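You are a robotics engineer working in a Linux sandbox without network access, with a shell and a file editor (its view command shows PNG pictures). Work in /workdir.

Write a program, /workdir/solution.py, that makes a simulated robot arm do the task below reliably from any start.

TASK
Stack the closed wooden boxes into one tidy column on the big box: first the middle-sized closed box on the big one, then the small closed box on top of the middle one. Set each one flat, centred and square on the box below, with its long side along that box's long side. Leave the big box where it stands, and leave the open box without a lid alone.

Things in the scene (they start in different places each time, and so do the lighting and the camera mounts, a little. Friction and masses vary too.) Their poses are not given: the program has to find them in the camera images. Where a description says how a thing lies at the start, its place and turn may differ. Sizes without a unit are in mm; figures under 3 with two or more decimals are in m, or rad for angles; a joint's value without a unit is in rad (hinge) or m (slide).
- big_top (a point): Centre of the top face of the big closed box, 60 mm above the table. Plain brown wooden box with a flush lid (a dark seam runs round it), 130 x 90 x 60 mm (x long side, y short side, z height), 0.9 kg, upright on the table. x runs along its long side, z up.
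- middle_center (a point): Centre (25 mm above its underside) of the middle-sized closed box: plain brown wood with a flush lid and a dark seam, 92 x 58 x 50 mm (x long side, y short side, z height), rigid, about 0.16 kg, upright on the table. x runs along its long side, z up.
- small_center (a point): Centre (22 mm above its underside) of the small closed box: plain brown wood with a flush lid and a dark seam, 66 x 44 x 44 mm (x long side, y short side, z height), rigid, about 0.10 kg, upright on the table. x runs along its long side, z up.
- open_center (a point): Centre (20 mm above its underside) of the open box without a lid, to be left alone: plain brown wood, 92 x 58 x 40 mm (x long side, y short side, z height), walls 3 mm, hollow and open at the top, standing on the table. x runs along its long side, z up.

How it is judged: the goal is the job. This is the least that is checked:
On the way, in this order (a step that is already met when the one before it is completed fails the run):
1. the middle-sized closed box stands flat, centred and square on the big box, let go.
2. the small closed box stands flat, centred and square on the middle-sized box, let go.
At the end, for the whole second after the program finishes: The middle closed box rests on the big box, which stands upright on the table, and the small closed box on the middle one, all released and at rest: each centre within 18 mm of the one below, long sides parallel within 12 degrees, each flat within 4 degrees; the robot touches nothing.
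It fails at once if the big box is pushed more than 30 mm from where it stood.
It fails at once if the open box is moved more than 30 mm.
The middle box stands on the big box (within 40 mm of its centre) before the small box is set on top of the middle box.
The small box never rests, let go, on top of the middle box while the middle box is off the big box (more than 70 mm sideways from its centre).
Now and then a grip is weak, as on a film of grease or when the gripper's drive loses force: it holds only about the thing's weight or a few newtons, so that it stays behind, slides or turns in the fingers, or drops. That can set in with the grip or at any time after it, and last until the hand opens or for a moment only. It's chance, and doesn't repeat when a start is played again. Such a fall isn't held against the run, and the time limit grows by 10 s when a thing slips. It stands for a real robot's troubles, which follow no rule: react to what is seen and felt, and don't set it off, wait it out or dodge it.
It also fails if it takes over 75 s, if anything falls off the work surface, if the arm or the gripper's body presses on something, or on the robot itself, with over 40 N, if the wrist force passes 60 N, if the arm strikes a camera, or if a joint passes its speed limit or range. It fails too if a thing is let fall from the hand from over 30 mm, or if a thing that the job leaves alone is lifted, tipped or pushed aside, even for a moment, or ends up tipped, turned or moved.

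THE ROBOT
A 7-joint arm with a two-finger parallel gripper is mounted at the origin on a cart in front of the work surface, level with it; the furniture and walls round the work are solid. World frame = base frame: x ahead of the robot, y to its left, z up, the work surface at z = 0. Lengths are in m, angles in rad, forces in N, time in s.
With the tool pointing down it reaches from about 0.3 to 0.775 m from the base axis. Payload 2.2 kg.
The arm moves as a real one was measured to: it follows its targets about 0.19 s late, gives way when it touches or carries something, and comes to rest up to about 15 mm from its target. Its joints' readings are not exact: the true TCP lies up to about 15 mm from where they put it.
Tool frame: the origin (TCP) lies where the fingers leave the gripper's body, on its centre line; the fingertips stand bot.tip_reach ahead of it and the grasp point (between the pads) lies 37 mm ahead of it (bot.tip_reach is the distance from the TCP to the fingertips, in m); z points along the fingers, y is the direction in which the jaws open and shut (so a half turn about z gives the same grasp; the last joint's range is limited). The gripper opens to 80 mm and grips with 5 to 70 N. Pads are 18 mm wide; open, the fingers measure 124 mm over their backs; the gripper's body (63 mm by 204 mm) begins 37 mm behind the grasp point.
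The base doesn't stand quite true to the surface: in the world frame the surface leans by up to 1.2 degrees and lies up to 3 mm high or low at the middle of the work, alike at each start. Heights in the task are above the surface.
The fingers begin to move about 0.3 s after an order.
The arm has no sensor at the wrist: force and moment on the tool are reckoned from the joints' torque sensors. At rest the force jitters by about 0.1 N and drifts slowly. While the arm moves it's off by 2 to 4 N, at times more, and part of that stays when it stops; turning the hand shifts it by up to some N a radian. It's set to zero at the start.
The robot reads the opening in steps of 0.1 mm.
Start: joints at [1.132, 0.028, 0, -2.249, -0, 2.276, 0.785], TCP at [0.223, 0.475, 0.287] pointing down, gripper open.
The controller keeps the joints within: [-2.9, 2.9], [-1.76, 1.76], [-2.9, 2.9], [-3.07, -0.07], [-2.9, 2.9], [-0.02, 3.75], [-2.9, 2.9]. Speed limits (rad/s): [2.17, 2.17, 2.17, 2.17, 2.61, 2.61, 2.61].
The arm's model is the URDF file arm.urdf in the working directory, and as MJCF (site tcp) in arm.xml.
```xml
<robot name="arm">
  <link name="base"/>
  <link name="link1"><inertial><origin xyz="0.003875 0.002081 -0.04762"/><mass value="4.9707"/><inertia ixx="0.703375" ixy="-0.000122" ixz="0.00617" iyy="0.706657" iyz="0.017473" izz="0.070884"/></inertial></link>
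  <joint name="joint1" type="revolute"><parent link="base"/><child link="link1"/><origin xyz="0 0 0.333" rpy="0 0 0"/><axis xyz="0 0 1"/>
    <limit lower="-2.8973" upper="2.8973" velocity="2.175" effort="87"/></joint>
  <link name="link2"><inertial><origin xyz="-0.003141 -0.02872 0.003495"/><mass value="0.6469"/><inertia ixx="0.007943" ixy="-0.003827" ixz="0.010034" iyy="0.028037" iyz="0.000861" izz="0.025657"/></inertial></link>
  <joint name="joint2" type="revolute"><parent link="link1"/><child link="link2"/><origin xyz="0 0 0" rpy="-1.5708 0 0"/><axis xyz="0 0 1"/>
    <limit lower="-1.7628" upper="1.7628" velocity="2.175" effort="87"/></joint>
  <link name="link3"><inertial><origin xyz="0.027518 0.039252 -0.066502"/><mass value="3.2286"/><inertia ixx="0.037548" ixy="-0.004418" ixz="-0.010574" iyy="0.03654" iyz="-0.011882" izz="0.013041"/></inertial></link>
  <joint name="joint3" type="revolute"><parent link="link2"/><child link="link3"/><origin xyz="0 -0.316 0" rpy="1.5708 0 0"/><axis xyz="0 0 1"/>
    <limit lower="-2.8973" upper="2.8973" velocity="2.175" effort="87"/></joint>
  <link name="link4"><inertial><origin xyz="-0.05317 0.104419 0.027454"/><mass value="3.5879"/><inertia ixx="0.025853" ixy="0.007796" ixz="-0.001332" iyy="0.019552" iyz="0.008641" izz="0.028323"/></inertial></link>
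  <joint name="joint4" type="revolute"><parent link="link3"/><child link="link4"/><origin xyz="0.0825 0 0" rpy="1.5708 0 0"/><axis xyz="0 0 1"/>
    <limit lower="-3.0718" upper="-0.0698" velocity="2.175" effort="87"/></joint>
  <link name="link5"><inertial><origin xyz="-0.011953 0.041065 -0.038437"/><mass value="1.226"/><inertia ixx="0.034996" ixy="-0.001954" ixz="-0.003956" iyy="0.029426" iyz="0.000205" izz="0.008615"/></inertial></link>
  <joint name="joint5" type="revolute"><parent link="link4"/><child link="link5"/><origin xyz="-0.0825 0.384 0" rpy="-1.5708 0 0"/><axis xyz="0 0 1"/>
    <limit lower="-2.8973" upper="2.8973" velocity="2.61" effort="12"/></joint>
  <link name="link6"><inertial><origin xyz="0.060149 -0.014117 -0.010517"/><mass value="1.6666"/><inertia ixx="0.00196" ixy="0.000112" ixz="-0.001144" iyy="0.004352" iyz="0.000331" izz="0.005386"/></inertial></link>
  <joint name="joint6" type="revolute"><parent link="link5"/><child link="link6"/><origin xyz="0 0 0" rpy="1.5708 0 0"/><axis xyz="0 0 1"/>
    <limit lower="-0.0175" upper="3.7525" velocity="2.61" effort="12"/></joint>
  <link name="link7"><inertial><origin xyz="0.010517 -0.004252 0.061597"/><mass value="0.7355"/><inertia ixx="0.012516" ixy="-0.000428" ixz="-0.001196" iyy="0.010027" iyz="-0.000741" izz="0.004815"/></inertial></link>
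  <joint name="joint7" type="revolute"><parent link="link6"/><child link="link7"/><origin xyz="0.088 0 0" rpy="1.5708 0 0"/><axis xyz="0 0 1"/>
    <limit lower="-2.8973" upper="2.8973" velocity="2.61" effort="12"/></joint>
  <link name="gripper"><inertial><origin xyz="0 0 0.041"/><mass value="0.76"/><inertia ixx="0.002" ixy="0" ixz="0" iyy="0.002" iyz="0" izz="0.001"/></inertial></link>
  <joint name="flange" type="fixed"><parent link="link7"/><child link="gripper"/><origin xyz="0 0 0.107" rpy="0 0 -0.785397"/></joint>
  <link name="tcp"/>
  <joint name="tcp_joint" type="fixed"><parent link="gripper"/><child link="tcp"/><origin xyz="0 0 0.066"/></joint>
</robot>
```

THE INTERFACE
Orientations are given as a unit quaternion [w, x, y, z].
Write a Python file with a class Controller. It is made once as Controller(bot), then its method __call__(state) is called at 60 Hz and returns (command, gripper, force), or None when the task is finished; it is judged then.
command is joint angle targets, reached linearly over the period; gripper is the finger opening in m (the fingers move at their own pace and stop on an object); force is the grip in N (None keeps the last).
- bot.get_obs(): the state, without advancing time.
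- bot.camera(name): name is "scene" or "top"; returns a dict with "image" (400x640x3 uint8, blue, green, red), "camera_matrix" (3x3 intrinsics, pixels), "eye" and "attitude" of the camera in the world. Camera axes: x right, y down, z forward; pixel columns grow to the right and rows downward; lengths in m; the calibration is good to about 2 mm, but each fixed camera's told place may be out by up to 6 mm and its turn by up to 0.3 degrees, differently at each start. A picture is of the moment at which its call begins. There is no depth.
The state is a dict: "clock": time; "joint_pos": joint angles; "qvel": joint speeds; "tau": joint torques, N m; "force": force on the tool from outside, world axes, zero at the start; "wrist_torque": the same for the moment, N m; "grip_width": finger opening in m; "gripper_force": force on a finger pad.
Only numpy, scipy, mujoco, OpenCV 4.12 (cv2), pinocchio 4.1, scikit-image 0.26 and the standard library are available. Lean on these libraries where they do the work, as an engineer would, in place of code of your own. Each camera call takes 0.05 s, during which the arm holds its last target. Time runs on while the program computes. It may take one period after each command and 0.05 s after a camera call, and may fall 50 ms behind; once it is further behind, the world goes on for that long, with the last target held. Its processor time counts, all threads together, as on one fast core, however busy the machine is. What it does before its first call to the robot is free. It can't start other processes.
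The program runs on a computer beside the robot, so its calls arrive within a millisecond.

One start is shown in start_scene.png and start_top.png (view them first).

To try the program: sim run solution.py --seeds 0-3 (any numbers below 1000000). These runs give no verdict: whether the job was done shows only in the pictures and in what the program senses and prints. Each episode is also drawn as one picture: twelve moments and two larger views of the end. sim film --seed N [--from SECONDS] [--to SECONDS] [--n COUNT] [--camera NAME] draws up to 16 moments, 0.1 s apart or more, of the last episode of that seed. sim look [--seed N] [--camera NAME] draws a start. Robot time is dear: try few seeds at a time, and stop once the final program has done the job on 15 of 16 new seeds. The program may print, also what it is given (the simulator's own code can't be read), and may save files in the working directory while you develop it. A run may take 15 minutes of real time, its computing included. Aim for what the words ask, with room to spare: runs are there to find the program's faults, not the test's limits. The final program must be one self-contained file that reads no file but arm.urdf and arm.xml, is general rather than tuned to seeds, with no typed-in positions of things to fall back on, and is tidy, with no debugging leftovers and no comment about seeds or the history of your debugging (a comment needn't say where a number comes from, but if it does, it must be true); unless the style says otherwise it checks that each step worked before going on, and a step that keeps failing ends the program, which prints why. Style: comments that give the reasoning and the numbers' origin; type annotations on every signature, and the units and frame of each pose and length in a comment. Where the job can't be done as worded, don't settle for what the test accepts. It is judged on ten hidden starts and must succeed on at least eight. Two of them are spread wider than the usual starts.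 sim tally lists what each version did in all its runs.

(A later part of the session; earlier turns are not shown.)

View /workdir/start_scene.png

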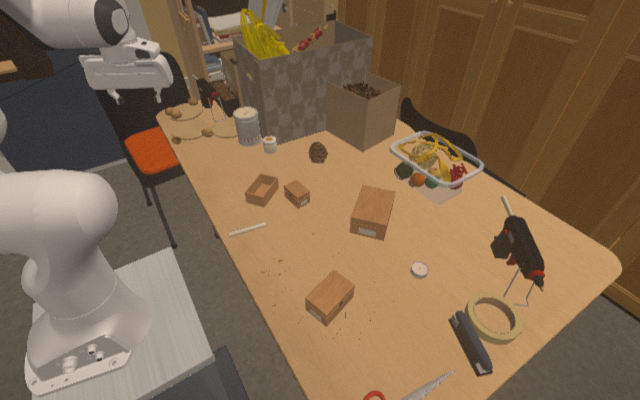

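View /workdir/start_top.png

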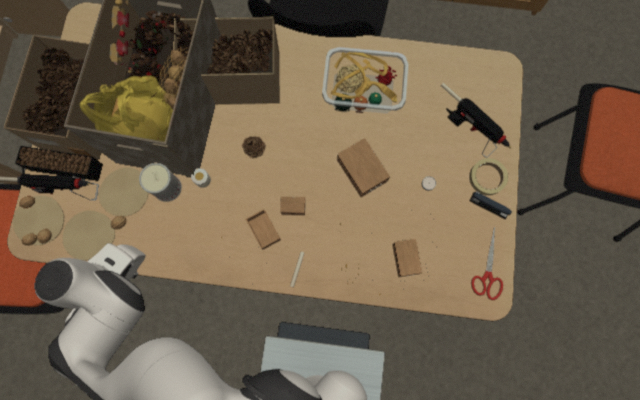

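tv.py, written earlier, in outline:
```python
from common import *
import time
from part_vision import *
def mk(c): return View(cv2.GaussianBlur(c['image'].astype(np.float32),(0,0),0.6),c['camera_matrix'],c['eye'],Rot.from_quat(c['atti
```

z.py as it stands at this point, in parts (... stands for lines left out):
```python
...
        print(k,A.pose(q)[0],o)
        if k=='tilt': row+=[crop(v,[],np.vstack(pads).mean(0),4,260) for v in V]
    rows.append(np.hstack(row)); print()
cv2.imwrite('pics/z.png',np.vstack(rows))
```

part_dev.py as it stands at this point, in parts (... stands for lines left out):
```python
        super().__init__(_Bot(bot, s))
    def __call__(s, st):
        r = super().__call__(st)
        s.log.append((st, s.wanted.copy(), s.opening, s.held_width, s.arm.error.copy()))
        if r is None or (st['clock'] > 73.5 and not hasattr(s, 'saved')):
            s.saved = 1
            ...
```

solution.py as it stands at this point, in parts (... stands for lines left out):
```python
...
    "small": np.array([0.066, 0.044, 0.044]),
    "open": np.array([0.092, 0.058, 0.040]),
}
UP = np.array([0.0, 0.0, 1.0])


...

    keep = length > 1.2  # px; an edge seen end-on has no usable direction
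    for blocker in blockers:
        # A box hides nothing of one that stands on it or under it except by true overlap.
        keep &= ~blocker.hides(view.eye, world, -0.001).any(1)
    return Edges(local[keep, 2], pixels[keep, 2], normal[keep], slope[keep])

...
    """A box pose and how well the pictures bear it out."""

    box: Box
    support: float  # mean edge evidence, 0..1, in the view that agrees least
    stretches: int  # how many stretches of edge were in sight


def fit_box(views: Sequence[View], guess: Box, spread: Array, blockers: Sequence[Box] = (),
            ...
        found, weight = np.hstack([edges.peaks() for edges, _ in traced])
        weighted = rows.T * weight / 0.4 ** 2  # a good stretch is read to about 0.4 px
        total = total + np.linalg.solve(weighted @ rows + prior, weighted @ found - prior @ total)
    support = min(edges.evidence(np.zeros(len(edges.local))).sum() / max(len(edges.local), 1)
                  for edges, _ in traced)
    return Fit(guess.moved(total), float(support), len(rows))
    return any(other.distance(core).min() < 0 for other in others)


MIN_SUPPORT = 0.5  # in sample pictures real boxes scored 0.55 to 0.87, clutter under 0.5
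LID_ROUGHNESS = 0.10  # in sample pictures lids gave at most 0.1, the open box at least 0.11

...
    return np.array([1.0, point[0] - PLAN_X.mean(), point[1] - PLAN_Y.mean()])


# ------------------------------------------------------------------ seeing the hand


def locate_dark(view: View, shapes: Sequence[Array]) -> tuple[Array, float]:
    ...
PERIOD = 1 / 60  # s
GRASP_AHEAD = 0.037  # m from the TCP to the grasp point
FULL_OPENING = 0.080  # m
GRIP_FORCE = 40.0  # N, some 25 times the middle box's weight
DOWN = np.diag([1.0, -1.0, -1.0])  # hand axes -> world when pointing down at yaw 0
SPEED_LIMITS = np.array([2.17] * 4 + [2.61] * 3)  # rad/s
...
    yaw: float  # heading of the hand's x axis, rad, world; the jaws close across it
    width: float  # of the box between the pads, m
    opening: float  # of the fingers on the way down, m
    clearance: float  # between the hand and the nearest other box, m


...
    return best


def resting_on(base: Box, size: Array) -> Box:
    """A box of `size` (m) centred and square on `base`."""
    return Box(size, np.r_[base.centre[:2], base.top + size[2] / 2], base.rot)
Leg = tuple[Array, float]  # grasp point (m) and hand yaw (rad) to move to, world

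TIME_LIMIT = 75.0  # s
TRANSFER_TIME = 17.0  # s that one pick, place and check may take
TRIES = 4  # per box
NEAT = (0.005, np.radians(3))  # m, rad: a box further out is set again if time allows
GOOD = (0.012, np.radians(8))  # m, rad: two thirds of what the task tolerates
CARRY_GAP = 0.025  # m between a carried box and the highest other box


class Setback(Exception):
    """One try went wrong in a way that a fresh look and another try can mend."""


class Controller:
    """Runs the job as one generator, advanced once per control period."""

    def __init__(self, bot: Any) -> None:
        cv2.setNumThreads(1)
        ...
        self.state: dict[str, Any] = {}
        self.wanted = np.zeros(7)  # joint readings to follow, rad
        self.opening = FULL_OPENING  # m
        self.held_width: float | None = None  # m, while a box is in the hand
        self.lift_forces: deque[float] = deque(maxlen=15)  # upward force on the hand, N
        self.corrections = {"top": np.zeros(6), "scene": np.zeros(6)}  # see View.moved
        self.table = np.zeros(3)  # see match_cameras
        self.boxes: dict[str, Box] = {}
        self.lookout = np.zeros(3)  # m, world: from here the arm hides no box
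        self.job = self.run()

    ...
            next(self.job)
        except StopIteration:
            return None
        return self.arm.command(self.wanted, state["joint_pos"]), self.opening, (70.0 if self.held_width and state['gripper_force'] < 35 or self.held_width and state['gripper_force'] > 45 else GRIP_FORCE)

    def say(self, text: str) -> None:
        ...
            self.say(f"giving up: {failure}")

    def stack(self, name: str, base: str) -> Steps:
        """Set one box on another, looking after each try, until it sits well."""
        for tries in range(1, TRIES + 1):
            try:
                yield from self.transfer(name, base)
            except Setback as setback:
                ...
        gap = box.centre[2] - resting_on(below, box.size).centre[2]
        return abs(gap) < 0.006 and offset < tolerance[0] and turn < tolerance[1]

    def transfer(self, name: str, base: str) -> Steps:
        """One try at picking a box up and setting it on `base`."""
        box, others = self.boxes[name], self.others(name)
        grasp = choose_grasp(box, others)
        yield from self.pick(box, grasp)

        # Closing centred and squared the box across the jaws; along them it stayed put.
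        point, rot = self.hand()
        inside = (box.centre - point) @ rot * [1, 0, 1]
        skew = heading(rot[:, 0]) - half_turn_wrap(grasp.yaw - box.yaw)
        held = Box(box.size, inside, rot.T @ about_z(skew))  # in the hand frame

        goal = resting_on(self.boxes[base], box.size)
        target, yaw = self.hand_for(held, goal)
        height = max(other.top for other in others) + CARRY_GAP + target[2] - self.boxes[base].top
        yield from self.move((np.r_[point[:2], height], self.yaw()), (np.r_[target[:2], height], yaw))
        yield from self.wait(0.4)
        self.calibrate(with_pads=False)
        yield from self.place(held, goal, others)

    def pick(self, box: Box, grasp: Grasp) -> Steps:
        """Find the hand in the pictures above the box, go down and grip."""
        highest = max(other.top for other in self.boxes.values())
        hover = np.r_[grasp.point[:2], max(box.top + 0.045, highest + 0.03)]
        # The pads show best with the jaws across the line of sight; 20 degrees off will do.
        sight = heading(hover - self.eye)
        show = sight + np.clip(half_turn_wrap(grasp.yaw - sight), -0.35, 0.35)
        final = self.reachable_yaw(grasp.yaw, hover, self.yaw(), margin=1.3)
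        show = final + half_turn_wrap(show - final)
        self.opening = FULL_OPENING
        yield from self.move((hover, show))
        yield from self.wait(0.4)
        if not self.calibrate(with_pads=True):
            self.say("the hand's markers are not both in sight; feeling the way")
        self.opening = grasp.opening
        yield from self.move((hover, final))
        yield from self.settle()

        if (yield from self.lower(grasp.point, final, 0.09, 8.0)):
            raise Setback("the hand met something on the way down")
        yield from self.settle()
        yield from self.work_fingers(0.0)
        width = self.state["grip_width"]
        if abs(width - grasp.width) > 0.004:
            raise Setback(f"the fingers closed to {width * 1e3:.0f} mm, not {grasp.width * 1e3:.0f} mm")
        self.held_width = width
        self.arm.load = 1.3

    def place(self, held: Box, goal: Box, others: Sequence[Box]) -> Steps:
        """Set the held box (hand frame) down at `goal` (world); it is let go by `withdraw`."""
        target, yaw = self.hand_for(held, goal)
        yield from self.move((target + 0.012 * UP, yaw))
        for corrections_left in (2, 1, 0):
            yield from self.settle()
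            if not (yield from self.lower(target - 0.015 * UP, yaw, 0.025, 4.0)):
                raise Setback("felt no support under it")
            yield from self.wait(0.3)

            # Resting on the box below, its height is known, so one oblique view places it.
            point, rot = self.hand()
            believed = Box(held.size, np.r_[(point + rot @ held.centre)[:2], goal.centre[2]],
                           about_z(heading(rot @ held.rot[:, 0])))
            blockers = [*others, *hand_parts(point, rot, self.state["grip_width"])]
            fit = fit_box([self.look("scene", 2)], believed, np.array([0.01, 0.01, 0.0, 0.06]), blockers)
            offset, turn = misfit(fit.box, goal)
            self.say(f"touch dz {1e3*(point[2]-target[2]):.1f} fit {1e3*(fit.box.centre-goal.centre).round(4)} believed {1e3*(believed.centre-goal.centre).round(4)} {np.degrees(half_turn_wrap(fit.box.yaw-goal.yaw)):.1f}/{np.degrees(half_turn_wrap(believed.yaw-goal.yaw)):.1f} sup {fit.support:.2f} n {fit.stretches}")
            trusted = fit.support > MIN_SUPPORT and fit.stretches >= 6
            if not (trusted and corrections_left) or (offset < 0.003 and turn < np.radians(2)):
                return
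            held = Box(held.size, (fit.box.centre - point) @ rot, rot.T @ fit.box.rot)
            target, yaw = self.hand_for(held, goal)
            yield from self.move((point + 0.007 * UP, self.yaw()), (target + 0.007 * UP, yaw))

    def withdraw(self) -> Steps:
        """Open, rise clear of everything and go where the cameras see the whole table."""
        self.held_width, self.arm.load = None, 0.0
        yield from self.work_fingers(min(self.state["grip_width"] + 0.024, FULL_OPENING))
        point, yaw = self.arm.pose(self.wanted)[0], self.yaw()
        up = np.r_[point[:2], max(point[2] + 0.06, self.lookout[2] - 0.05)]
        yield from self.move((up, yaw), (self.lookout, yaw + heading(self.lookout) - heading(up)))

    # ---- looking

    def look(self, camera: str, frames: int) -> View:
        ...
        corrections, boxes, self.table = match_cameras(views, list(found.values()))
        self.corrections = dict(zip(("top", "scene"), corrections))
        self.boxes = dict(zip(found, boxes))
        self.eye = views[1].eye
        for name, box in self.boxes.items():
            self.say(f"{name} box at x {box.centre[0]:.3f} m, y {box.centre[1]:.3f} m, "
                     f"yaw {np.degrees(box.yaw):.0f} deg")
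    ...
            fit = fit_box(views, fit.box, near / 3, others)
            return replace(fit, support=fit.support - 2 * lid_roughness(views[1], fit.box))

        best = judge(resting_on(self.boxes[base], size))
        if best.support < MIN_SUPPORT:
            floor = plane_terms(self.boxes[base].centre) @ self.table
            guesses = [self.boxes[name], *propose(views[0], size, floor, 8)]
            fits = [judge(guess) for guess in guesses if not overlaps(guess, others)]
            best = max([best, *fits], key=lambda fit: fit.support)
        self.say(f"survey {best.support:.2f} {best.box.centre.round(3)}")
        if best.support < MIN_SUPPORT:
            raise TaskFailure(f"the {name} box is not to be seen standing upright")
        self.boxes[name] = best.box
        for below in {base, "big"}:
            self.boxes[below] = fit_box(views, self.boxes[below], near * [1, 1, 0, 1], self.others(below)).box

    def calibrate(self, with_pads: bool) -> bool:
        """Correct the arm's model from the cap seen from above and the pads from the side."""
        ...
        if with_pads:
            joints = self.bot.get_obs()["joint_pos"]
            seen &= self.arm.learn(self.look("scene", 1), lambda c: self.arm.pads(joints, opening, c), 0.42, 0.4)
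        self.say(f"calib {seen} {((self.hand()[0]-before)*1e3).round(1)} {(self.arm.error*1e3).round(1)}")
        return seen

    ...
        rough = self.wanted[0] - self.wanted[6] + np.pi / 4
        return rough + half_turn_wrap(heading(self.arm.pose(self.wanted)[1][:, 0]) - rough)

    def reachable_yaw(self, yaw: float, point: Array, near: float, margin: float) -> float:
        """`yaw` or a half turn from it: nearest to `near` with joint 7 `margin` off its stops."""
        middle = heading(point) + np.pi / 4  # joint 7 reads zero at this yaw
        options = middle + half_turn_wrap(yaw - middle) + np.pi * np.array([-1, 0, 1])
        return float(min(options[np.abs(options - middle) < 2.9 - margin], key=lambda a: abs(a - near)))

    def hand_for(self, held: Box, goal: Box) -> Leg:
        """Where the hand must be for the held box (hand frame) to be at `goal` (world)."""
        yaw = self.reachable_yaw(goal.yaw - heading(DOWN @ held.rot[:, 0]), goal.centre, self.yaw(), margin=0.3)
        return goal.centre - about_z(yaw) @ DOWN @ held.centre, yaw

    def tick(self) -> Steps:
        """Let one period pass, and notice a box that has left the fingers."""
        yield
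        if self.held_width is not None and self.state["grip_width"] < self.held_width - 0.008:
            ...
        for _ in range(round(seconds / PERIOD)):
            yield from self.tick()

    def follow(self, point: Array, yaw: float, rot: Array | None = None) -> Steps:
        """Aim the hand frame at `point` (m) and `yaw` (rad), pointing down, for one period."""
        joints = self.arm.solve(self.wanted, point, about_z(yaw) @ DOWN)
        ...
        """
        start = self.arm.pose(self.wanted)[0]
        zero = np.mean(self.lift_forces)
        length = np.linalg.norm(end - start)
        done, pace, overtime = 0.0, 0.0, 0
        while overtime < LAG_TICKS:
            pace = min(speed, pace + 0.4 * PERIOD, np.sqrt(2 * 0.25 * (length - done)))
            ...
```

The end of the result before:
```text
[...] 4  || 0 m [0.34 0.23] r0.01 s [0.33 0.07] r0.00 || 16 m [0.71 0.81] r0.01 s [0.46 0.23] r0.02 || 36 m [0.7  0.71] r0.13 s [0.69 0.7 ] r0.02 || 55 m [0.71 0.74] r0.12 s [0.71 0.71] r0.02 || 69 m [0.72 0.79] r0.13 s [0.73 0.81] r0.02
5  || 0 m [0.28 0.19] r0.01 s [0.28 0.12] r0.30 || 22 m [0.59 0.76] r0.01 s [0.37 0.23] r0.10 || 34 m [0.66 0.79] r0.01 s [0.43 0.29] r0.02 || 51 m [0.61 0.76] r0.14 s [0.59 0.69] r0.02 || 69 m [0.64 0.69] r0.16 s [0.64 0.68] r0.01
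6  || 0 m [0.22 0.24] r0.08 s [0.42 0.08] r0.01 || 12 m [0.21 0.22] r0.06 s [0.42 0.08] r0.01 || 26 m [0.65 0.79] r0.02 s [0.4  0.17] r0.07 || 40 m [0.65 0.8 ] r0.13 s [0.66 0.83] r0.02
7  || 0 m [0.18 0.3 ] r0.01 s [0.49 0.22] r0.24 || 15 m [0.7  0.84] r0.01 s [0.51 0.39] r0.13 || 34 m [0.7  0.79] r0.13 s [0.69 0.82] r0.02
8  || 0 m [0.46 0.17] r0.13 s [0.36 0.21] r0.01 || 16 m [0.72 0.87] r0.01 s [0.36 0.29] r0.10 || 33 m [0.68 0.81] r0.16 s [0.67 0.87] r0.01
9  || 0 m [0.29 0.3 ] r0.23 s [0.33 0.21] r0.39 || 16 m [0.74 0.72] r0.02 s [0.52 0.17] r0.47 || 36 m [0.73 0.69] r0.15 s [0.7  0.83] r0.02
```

```bash
cd /workdir; python3 - <<'E'
def R(a,b):
    global s
    assert s.count(a)==1,(s.count(a),a); s=s.replace(a,b)
def between(a,b,new):
    global s
    assert s.count(a)==1,a
    i=s.index(a); j=s.index(b,i); s=s[:i]+new+s[j:]
s=open('part_vision.py').read()
s='''"""Stack the middle-sized closed box on the big one, and the small box on top.

1. Cuboids are fitted to the edges in both cameras, which also matches the cameras up.
2. Above each box the cameras find the hand itself (wrist cap, finger pads), so that hand
   and boxes are known in one frame in spite of the inexact joint readings.
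3. The box is gripped, carried over and lowered until its support is felt.
4. The arm withdraws and looks. A box that was lost or sits badly is fetched again.

Units are m, rad, N and s, and px in pictures. "World" is the robot's base frame.
"""

'''+s
R('''UP = np.array''','''WEIGHTS = {"middle": 1.6, "small": 1.0}  # N, from the task's masses
UP = np.array''')
R('''    support: float  # mean edge evidence, 0..1, in the view that agrees least
    stretches: int  # how many stretches of edge were in sight
''','''    support: float  # edge evidence along its outline, 0..1, averaged over the views
''')
between("    support = min(edges.evidence","\n\n# ---",'''    support = np.mean([edges.evidence(np.zeros(len(edges.local))).sum() / max(len(edges.local), 1)
                       for edges, _ in traced])
    return Fit(guess.moved(total), float(support))
''')
R('''        # A box hides nothing of one that stands on it or under it except by true overlap.
''','''        # Shrunk by 1 mm, so that it does not hide the edges of a box it merely touches.
''')
R('''# ------------------------------------------------------------------ seeing the hand
''','''def find_clutter(views: Sequence[View], boxes: Sequence[Box]) -> Array:
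    """Points (m, world) that other things may fill, up to the height at which the hand works.

    A point is free if either camera sees bare table, or one of the boxes, through it.
    """
    points = grid(PLAN_X[::2], PLAN_Y[::2], np.arange(0.012, 0.12, 0.008))
    around = np.vstack([box.centre * [1, 1, 0] + grid(*[[-0.09, 0.0, 0.09]] * 2, [0.0]) for box in boxes])
    for view in views:
        table = np.median(view.sample(view.project(around)), axis=0)
        # Wood grain and uneven light stay within a quarter of the table's colour.
        strange = (np.abs(view.image / table - 1).max(-1) > 0.25).astype(np.uint8)
        lids = np.zeros_like(strange)
        for box in boxes:
            corners = view.project(box.to_world(grid(*[[-0.5, 0.5]] * 3) * (box.size + 0.008)))
            cv2.fillConvexPoly(lids, cv2.convexHull(np.rint(corners).astype(np.int32)), 1)
        column, row = np.clip(np.rint(view.project(points)), 0, np.array(strange.shape[::-1]) - 1).astype(int).T
        on_box = lids[row, column] > 0
        maybe = (strange[row, column] > 0) & ~on_box
        if view is not views[0]:  # the first view saw something; a box may hide it from this one
            maybe[on_box] = np.any([box.hides(view.eye, points[on_box], 0.004) for box in boxes], axis=0)
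        points = points[maybe]
    return points


# ------------------------------------------------------------------ seeing the hand
''')
open('part_vision.py','w').write(s)

s=open('part_arm.py').read()
between("    clearance: float  # between","def resting_on",'''

def choose_grasp(box: Box, others: Sequence[Box], clutter: Array, blocked: Sequence[Grasp]) -> Grasp:
    """The grasp that best combines room round the box with room from its neighbours.

    `clutter` holds points (m, world) to keep off; `blocked` are grasps that met something.
    """
    lattice = grid(*[np.linspace(-0.5, 0.5, n) for n in (5, 13, 3)])
    clutter = clutter[np.linalg.norm((clutter - box.centre)[:, :2], axis=1) < 0.13]
    best, best_cost = None, np.inf
    for across in (1, 0):  # the box's own axis along which the jaws close
        width = float(box.size[across])
        yaw = box.yaw + (0.0 if across else np.pi / 2)
        openings = {min(width + 2 * play, FULL_OPENING) for play in (0.018, 0.011, 0.007, 0.005)}
        # Depth is that of the grasp point under the lid; 19 mm leaves 18 mm to the body.
        for opening, depth, offset in itertools.product(openings, (0.019, 0.012),
                                                        (0.0, -0.012, 0.012, -0.022, 0.022)):
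            if opening < width + 0.009 or abs(offset) > box.size[1 - across] / 2 - 0.015:
                continue
            point = np.r_[box.centre[:2], box.top - depth] + offset * about_z(yaw)[:, 0]
            parts = hand_parts(point, about_z(yaw) @ DOWN, opening)
            skin = np.vstack([part.to_world(lattice * part.size) for part in parts])
            clearance = min(float(other.distance(skin).min()) for other in others)
            if clearance < 0:
                continue
            # Gaps under 12 mm count, the more the tighter; then a deep, centred grip.
            tight = np.maximum(0.012 - np.array([clearance, (opening - width) / 2]), 0)
            cost = (tight ** 2).sum() / 0.003 + 0.3 * abs(offset) - 0.3 * depth + 0.02 * width
            # Two views overestimate the clutter, so it costs but does not forbid.
            cost += 0.008 * np.log1p(sum(int((part.distance(clutter) < 0.004).sum()) for part in parts))
            cost += sum(0.01 * ((old.width == width) + (old.opening == opening) / 2
                                + (np.linalg.norm(old.point - point) < 0.005)) for old in blocked)
            if cost < best_cost:
                best, best_cost = Grasp(point, yaw, width, opening), cost
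    if best is None:
        raise TaskFailure("no room for the hand beside the box")
    return best


''')
R("CARRY_GAP = 0.025  # m between a carried box and the highest other box","CARRY_GAP = 0.030  # m under a carried box: more than the 28 mm it can slide in the fingers")
R("TRANSFER_TIME = 17.0  # s that one pick, place and check may take","TRANSFER_TIME = 17.0  # s for one pick, place and check, as timed in trials")
R('''can mend."""
''','''can mend."""


class WeakGrip(Setback):
    """The pads lost their force while the box was still over the place it came from."""
''')
R('''        self.held_width: float | None = None  # m, while a box is in the hand
''','''        self.grasp: Grasp | None = None  # while a box is in the hand
        self.may_regrip = False  # whether a weak grip should interrupt the lift
        self.blocked: list[Grasp] = []  # grasps of the present box that met something
''')
R('''        self.lookout = np.zeros(3)''','''        self.clutter = np.zeros((0, 3))  # m, world
        self.scene_eye = np.zeros(3)  # m, world
        self.lookout = np.zeros(3)''')
R("(70.0 if self.held_width and state['gripper_force'] < 35 or self.held_width and state['gripper_force'] > 45 else GRIP_FORCE)","GRIP_FORCE")
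R('''sits well."""
''','''sits well."""
        self.blocked = []
''')
between("    def transfer(","    # ---- looking",'''    def transfer(self, name: str, base: str) -> Steps:
        """One try at picking a box up and setting it on `base`; it ends with the hand open."""
        box, below = self.boxes[name], self.boxes[base]
        grasp = choose_grasp(box, self.others(name), self.clutter, self.blocked)
        yield from self.approach(box, grasp)
        goal = resting_on(below, box.size)
        rise = max(other.top for other in self.others(name)) + CARRY_GAP - below.top
        try:
            for regrips_left in (2, 1, 0):
                held = yield from self.grip(box, grasp, WEIGHTS[name])
                target, yaw = self.hand_for(held, goal)
                above = target + rise * UP
                self.may_regrip = regrips_left > 0
                try:
                    yield from self.move((np.r_[grasp.point[:2], above[2]], self.yaw()), (above, yaw))
                    break
                except WeakGrip as weak:
                    self.say(f"{name} box: {weak}; gripping anew")
                    yield from self.lower(grasp.point, self.yaw(), 0.06, 6.0)
                    yield from self.release(grasp)
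                    yield from self.move((grasp.point, self.yaw()))
            self.may_regrip = False

            yield from self.wait(0.4)
            self.calibrate(with_pads=False)
            yield from self.move((above, yaw))
            yield from self.settle()
            # A box may have slid down in the fingers, so the whole way down is felt.
            if not (yield from self.lower(target - 0.010 * UP, yaw, 0.025, 4.0)):
                self.say(f"{name} box: no firm support felt 10 mm past the lid")
            yield from self.wait(0.2)
        except Setback:
            yield from self.release(grasp)
            raise
        yield from self.release(grasp)

    def approach(self, box: Box, grasp: Grasp) -> Steps:
        """Find the hand in the pictures above the box, then go down round it."""
        highest = max(other.top for other in self.boxes.values())
        hover = np.r_[grasp.point[:2], max(box.top + 0.045, highest + 0.03)]
        # This margin leaves joint 7 free to turn either way, to show the pads and to place.
        yaw = self.reachable_yaw(grasp.yaw, hover, margin=1.3)
        # The pads show best with the jaws across the line of sight; 20 degrees off will do.
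        askew = half_turn_wrap(yaw - heading(hover - self.scene_eye))
        self.opening = FULL_OPENING
        yield from self.move((hover, yaw - askew + np.clip(askew, -0.35, 0.35)))
        yield from self.wait(0.4)
        if not self.calibrate(with_pads=True):
            self.say("the hand was not clearly seen; going by its last estimate and by touch")
        self.opening = grasp.opening
        yield from self.move((hover, yaw))
        yield from self.settle()
        if (yield from self.lower(grasp.point, yaw, 0.09, 8.0)):
            self.blocked.append(grasp)
            raise Setback("the hand met something on the way down")

    def grip(self, box: Box, grasp: Grasp, weight: float) -> Steps:
        """Close on a box of `weight` (N); returns the box as it sits in the hand frame."""
        yield from self.settle()
        yield from self.work_fingers(0.0)
        width = self.state["grip_width"]
        if abs(width - grasp.width) > 0.004:
            raise Setback(f"the fingers closed to {width * 1e3:.0f} mm, not {grasp.width * 1e3:.0f} mm")
        self.grasp, self.arm.load = grasp, weight
        # Closing centred and squared the box across the jaws; along them it stayed put.
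        point, rot = self.hand()
        squared = about_z(heading(rot[:, 0]) - grasp.yaw + box.yaw)
        return Box(box.size, (box.centre - point) @ rot * [1, 0, 1], rot.T @ squared)

    def release(self, grasp: Grasp) -> Steps:
        """Open as far as on the way in, for which there is known to be room."""
        self.grasp, self.arm.load = None, 0.0
        yield from self.work_fingers(grasp.opening)

    def withdraw(self) -> Steps:
        """Rise clear of everything and go where the cameras see the whole table."""
        point, yaw = self.arm.pose(self.wanted)[0], self.yaw()
        up = np.r_[point[:2], max(point[2] + 0.06, self.lookout[2] - 0.05)]
        yield from self.move((up, yaw), (self.lookout, yaw + heading(self.lookout) - heading(up)))

''')
R('''        self.eye = views[1].eye
''','''        self.scene_eye = views[1].eye
        self.clutter = find_clutter([view.moved(step) for view, step in zip(views, corrections)], boxes)
''')
between("        best = judge(resting_on","        if best.support < MIN_SUPPORT:\n            raise",'''        below = self.boxes[base]
        best = judge(resting_on(below, size))
        if best.support < SURE_SUPPORT:  # left behind or dropped: search the lid and the table
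            guesses = [self.boxes[name]]
            guesses += [guess for guess in propose(views[0], size, below.top, 12)
                        if below.distance(guess.centre - UP * size[2] / 2) < 0.005]
            for guess in propose(views[0], size, self.table[0], 10):
                height = plane_terms(guess.centre) @ self.table + size[2] / 2
                guesses.append(replace(guess, centre=np.r_[guess.centre[:2], height]))
            fits = [judge(guess) for guess in guesses if not overlaps(guess, others)]
            best = max([best, *fits], key=lambda fit: fit.support)
        self.say(f"DBG survey {best.support:.2f} {best.box.centre.round(3)}")
''')
R('''        for below in {base, "big"}:
            self.boxes[below] = fit_box(views, self.boxes[below], near * [1, 1, 0, 1], self.others(below)).box
''','''        for key in sorted({"big", base}):
            self.boxes[key] = fit_box(views, self.boxes[key], near * [1, 1, 0, 1], self.others(key)).box
''')
R('f"calib {seen}','f"DBG calib {seen}')
R("point: Array, near: float, margin: float) -> float:\n        \"\"\"`yaw` or a half turn from it: nearest to `near` with joint 7 `margin` off its stops.\"\"\"",
  "point: Array, margin: float) -> float:\n        \"\"\"`yaw` or a half turn from it (rad, world), whichever is nearer to the present one\n        and keeps joint 7 `margin` (rad) off its stops with the hand at `point` (m, world).\"\"\"")
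R("key=lambda a: abs(a - near))","key=lambda a: abs(a - self.yaw()))")
R("goal.centre, self.yaw(), margin=0.3)","goal.centre, margin=0.3)")
between('''        """Let one period pass''',"    def wait",'''        """Let one period pass, and keep watch on the box in the hand."""
        yield
        if self.grasp is None:
            return
        if self.state["grip_width"] < self.grasp.width - 0.008:
            raise Setback("it slipped out of the fingers")
        # Once under way it is safer to carry on gently than to brake with a weak grip.
        travelled = np.linalg.norm((self.arm.pose(self.wanted)[0] - self.grasp.point)[:2])
        if self.may_regrip and travelled < 0.004 and self.state["gripper_force"] < 0.6 * GRIP_FORCE:
            self.may_regrip = False
            raise WeakGrip(f"the grip fell to {self.state['gripper_force']:.0f} N")

''')
R("yaw: float, rot: Array | None = None)","yaw: float)")
R('''        length = np.linalg.norm(end - start)
''','''        length = max(float(np.linalg.norm(end - start)), 1e-6)
''')
R("        self.grasp, self.arm.load = None, 0.0\n","        self.grasp, self.may_regrip, self.arm.load = None, False, 0.0\n")
open('part_arm.py','w').write(s)
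s=open('part_vision.py').read()
between("MIN_SUPPORT = 0.5","LID_ROUGH",'''# In sample pictures real boxes had a support of 0.64 to 0.87 and an empty lid 0.45 at most.
MIN_SUPPORT = 0.48
SURE_SUPPORT = 0.56
''')
open('part_vision.py','w').write(s)
E
sed -i 's/s.held_width/s.grasp is not None/' part_dev.py
cat part_vision.py part_arm.py > solution.py
cat > z.py <<'E'
from tv import *
import solution as S
m2=lambda c:S.View(*[getattr(mk(c),a) for a in('image','matrix','eye','rot')])
ims=[]
for s in range(20):
    D=pickle.load(open('data/s%03d.pkl'%s,'rb')); V=[m2(D['top']),m2(D['scene'])]
    B=S.identify_boxes(*V); c,P,pl=S.match_cameras(V,list(B.values())); V=[v.moved(x) for v,x in zip(V,c)]; B=dict(zip(B,P))
    t=time.process_time(); C=S.find_clutter(V,P); t1=time.process_time(); o=''
    im=V[0].image.astype(np.uint8).copy(); im=cv2.resize(im,None,fx=1.5,fy=1.5)
    for p,u in zip(C,V[0].project(C*[1,1,0])): cv2.circle(im,tuple((u*1.5).astype(int)),1,(255,int(p[2]*2100),0),-1)
    o=' '.join('%s %.3f %.3f'%(k[0],*b.centre[:2]) for k,b in B.items())
    for n,base in(('middle','big'),('small','middle')):
        g=S.choose_grasp(B[n],[b for k,b in B.items() if k!=n],C,[]); o+=' | w%.0f o%.0f d%.0f off%.0f'%(g.width*1e3,g.opening*1e3,(B[n].top-g.point[2])*1e3,np.linalg.norm((g.point-B[n].centre)[:2])*1e3)
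        for part in S.hand_parts(g.point,S.about_z(g.yaw)@S.DOWN,g.opening):
            cv2.polylines(im,[cv2.convexHull((V[0].project(part.to_world(grid(*[[-.5,.5]]*3)*part.size)*[1,1,0])*1.5).astype(np.int32))],True,(0,0,255))
        B[n]=S.resting_on(B[base],B[n].size)
    print(s,len(C),'%.2f %.2f'%(t1-t,time.process_time()-t1),o); ims.append(im[100:480,180:780])
cv2.imwrite('pics/z.png',np.vstack([np.hstack([ims[i] for i in r]) for r in((0,5,9),(10,12,14),(16,17,19))]))
E
OMP_NUM_THREADS=1 python3 z.py
```

View /workdir/pics/z.png

```text
0 65461 0.07 0.37 b 0.690 -0.005 m 0.495 -0.158 o 0.484 0.008 s 0.444 0.367 | w58 o80 d19 off0 | w44 o80 d19 off0
1 63282 0.07 0.35 b 0.691 0.096 m 0.435 0.336 o 0.457 -0.248 s 0.463 0.123 | w58 o80 d19 off0 | w44 o80 d19 off0
2 66543 0.07 0.35 b 0.692 -0.136 m 0.533 -0.139 o 0.455 0.254 s 0.542 0.009 | w58 o80 d12 off0 | w44 o80 d19 off0
3 62127 0.06 0.32 b 0.674 0.008 m 0.459 0.000 o 0.452 0.231 s 0.395 -0.212 | w58 o80 d19 off0 | w44 o80 d19 off0
4 64649 0.07 0.35 b 0.655 0.005 m 0.495 0.129 o 0.448 -0.177 s 0.426 -0.012 | w58 o80 d19 off0 | w44 o80 d19 off0
5 62158 0.06 0.34 b 0.532 0.059 m 0.517 -0.293 o 0.336 0.003 s 0.412 0.288 | w58 o80 d19 off22 | w44 o80 d19 off0
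6 63148 0.06 0.35 b 0.595 -0.044 m 0.387 -0.241 o 0.476 0.236 s 0.436 -0.062 | w58 o80 d19 off0 | w44 o80 d19 off0
7 63733 0.07 0.40 b 0.646 0.067 m 0.460 -0.110 o 0.417 0.207 s 0.499 -0.216 | w58 o80 d19 off0 | w44 o80 d19 off0
8 63833 0.07 0.33 b 0.691 0.042 m 0.398 -0.276 o 0.457 0.209 s 0.462 -0.031 | w58 o80 d19 off0 | w44 o80 d19 off0
9 64762 0.07 0.39 b 0.681 -0.040 m 0.564 0.300 o 0.402 -0.010 s 0.526 -0.320 | w58 o80 d19 off22 | w44 o80 d19 off0
10 63805 0.07 0.33 b 0.619 -0.005 m 0.403 -0.241 o 0.424 0.200 s 0.525 0.086 | w58 o80 d19 off0 | w44 o80 d19 off0
11 63322 0.06 0.34 b 0.513 0.096 m 0.438 -0.048 o 0.445 -0.199 s 0.361 0.320 | w58 o80 d19 off0 | w44 o80 d19 off0
12 65308 0.07 0.37 b 0.603 0.017 m 0.545 0.300 o 0.446 -0.174 s 0.469 0.056 | w58 o80 d19 off22 | w66 o80 d19 off0
13 64253 0.06 0.34 b 0.544 0.093 m 0.437 0.310 o 0.394 0.020 s 0.385 -0.254 | w58 o80 d19 off0 | w44 o80 d19 off0
14 61203 0.06 0.32 b 0.538 -0.101 m 0.459 -0.229 o 0.428 0.256 s 0.503 0.137 | w58 o80 d19 off0 | w44 o80 d19 off0
15 63885 0.06 0.34 b 0.613 0.082 m 0.562 -0.125 o 0.452 0.018 s 0.435 0.300 | w58 o80 d19 off0 | w44 o80 d19 off0
16 64857 0.07 0.35 b 0.659 -0.111 m 0.522 0.175 o 0.387 -0.183 s 0.541 0.044 | w58 o80 d19 off0 | w44 o80 d19 off0
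17 64900 0.06 0.34 b 0.619 0.032 m 0.443 0.024 o 0.504 -0.239 s 0.508 0.196 | w58 o80 d19 off0 | w44 o80 d19 off0
18 62411 0.06 0.32 b 0.660 0.055 m 0.525 -0.091 o 0.482 -0.248 s 0.393 0.199 | w58 o80 d19 off0 | w44 o80 d19 off0
19 62952 0.06 0.33 b 0.642 0.075 m 0.502 0.231 o 0.468 -0.161 s 0.443 0.057 | w58 o80 d19 off12 | w44 o80 d19 off0
```

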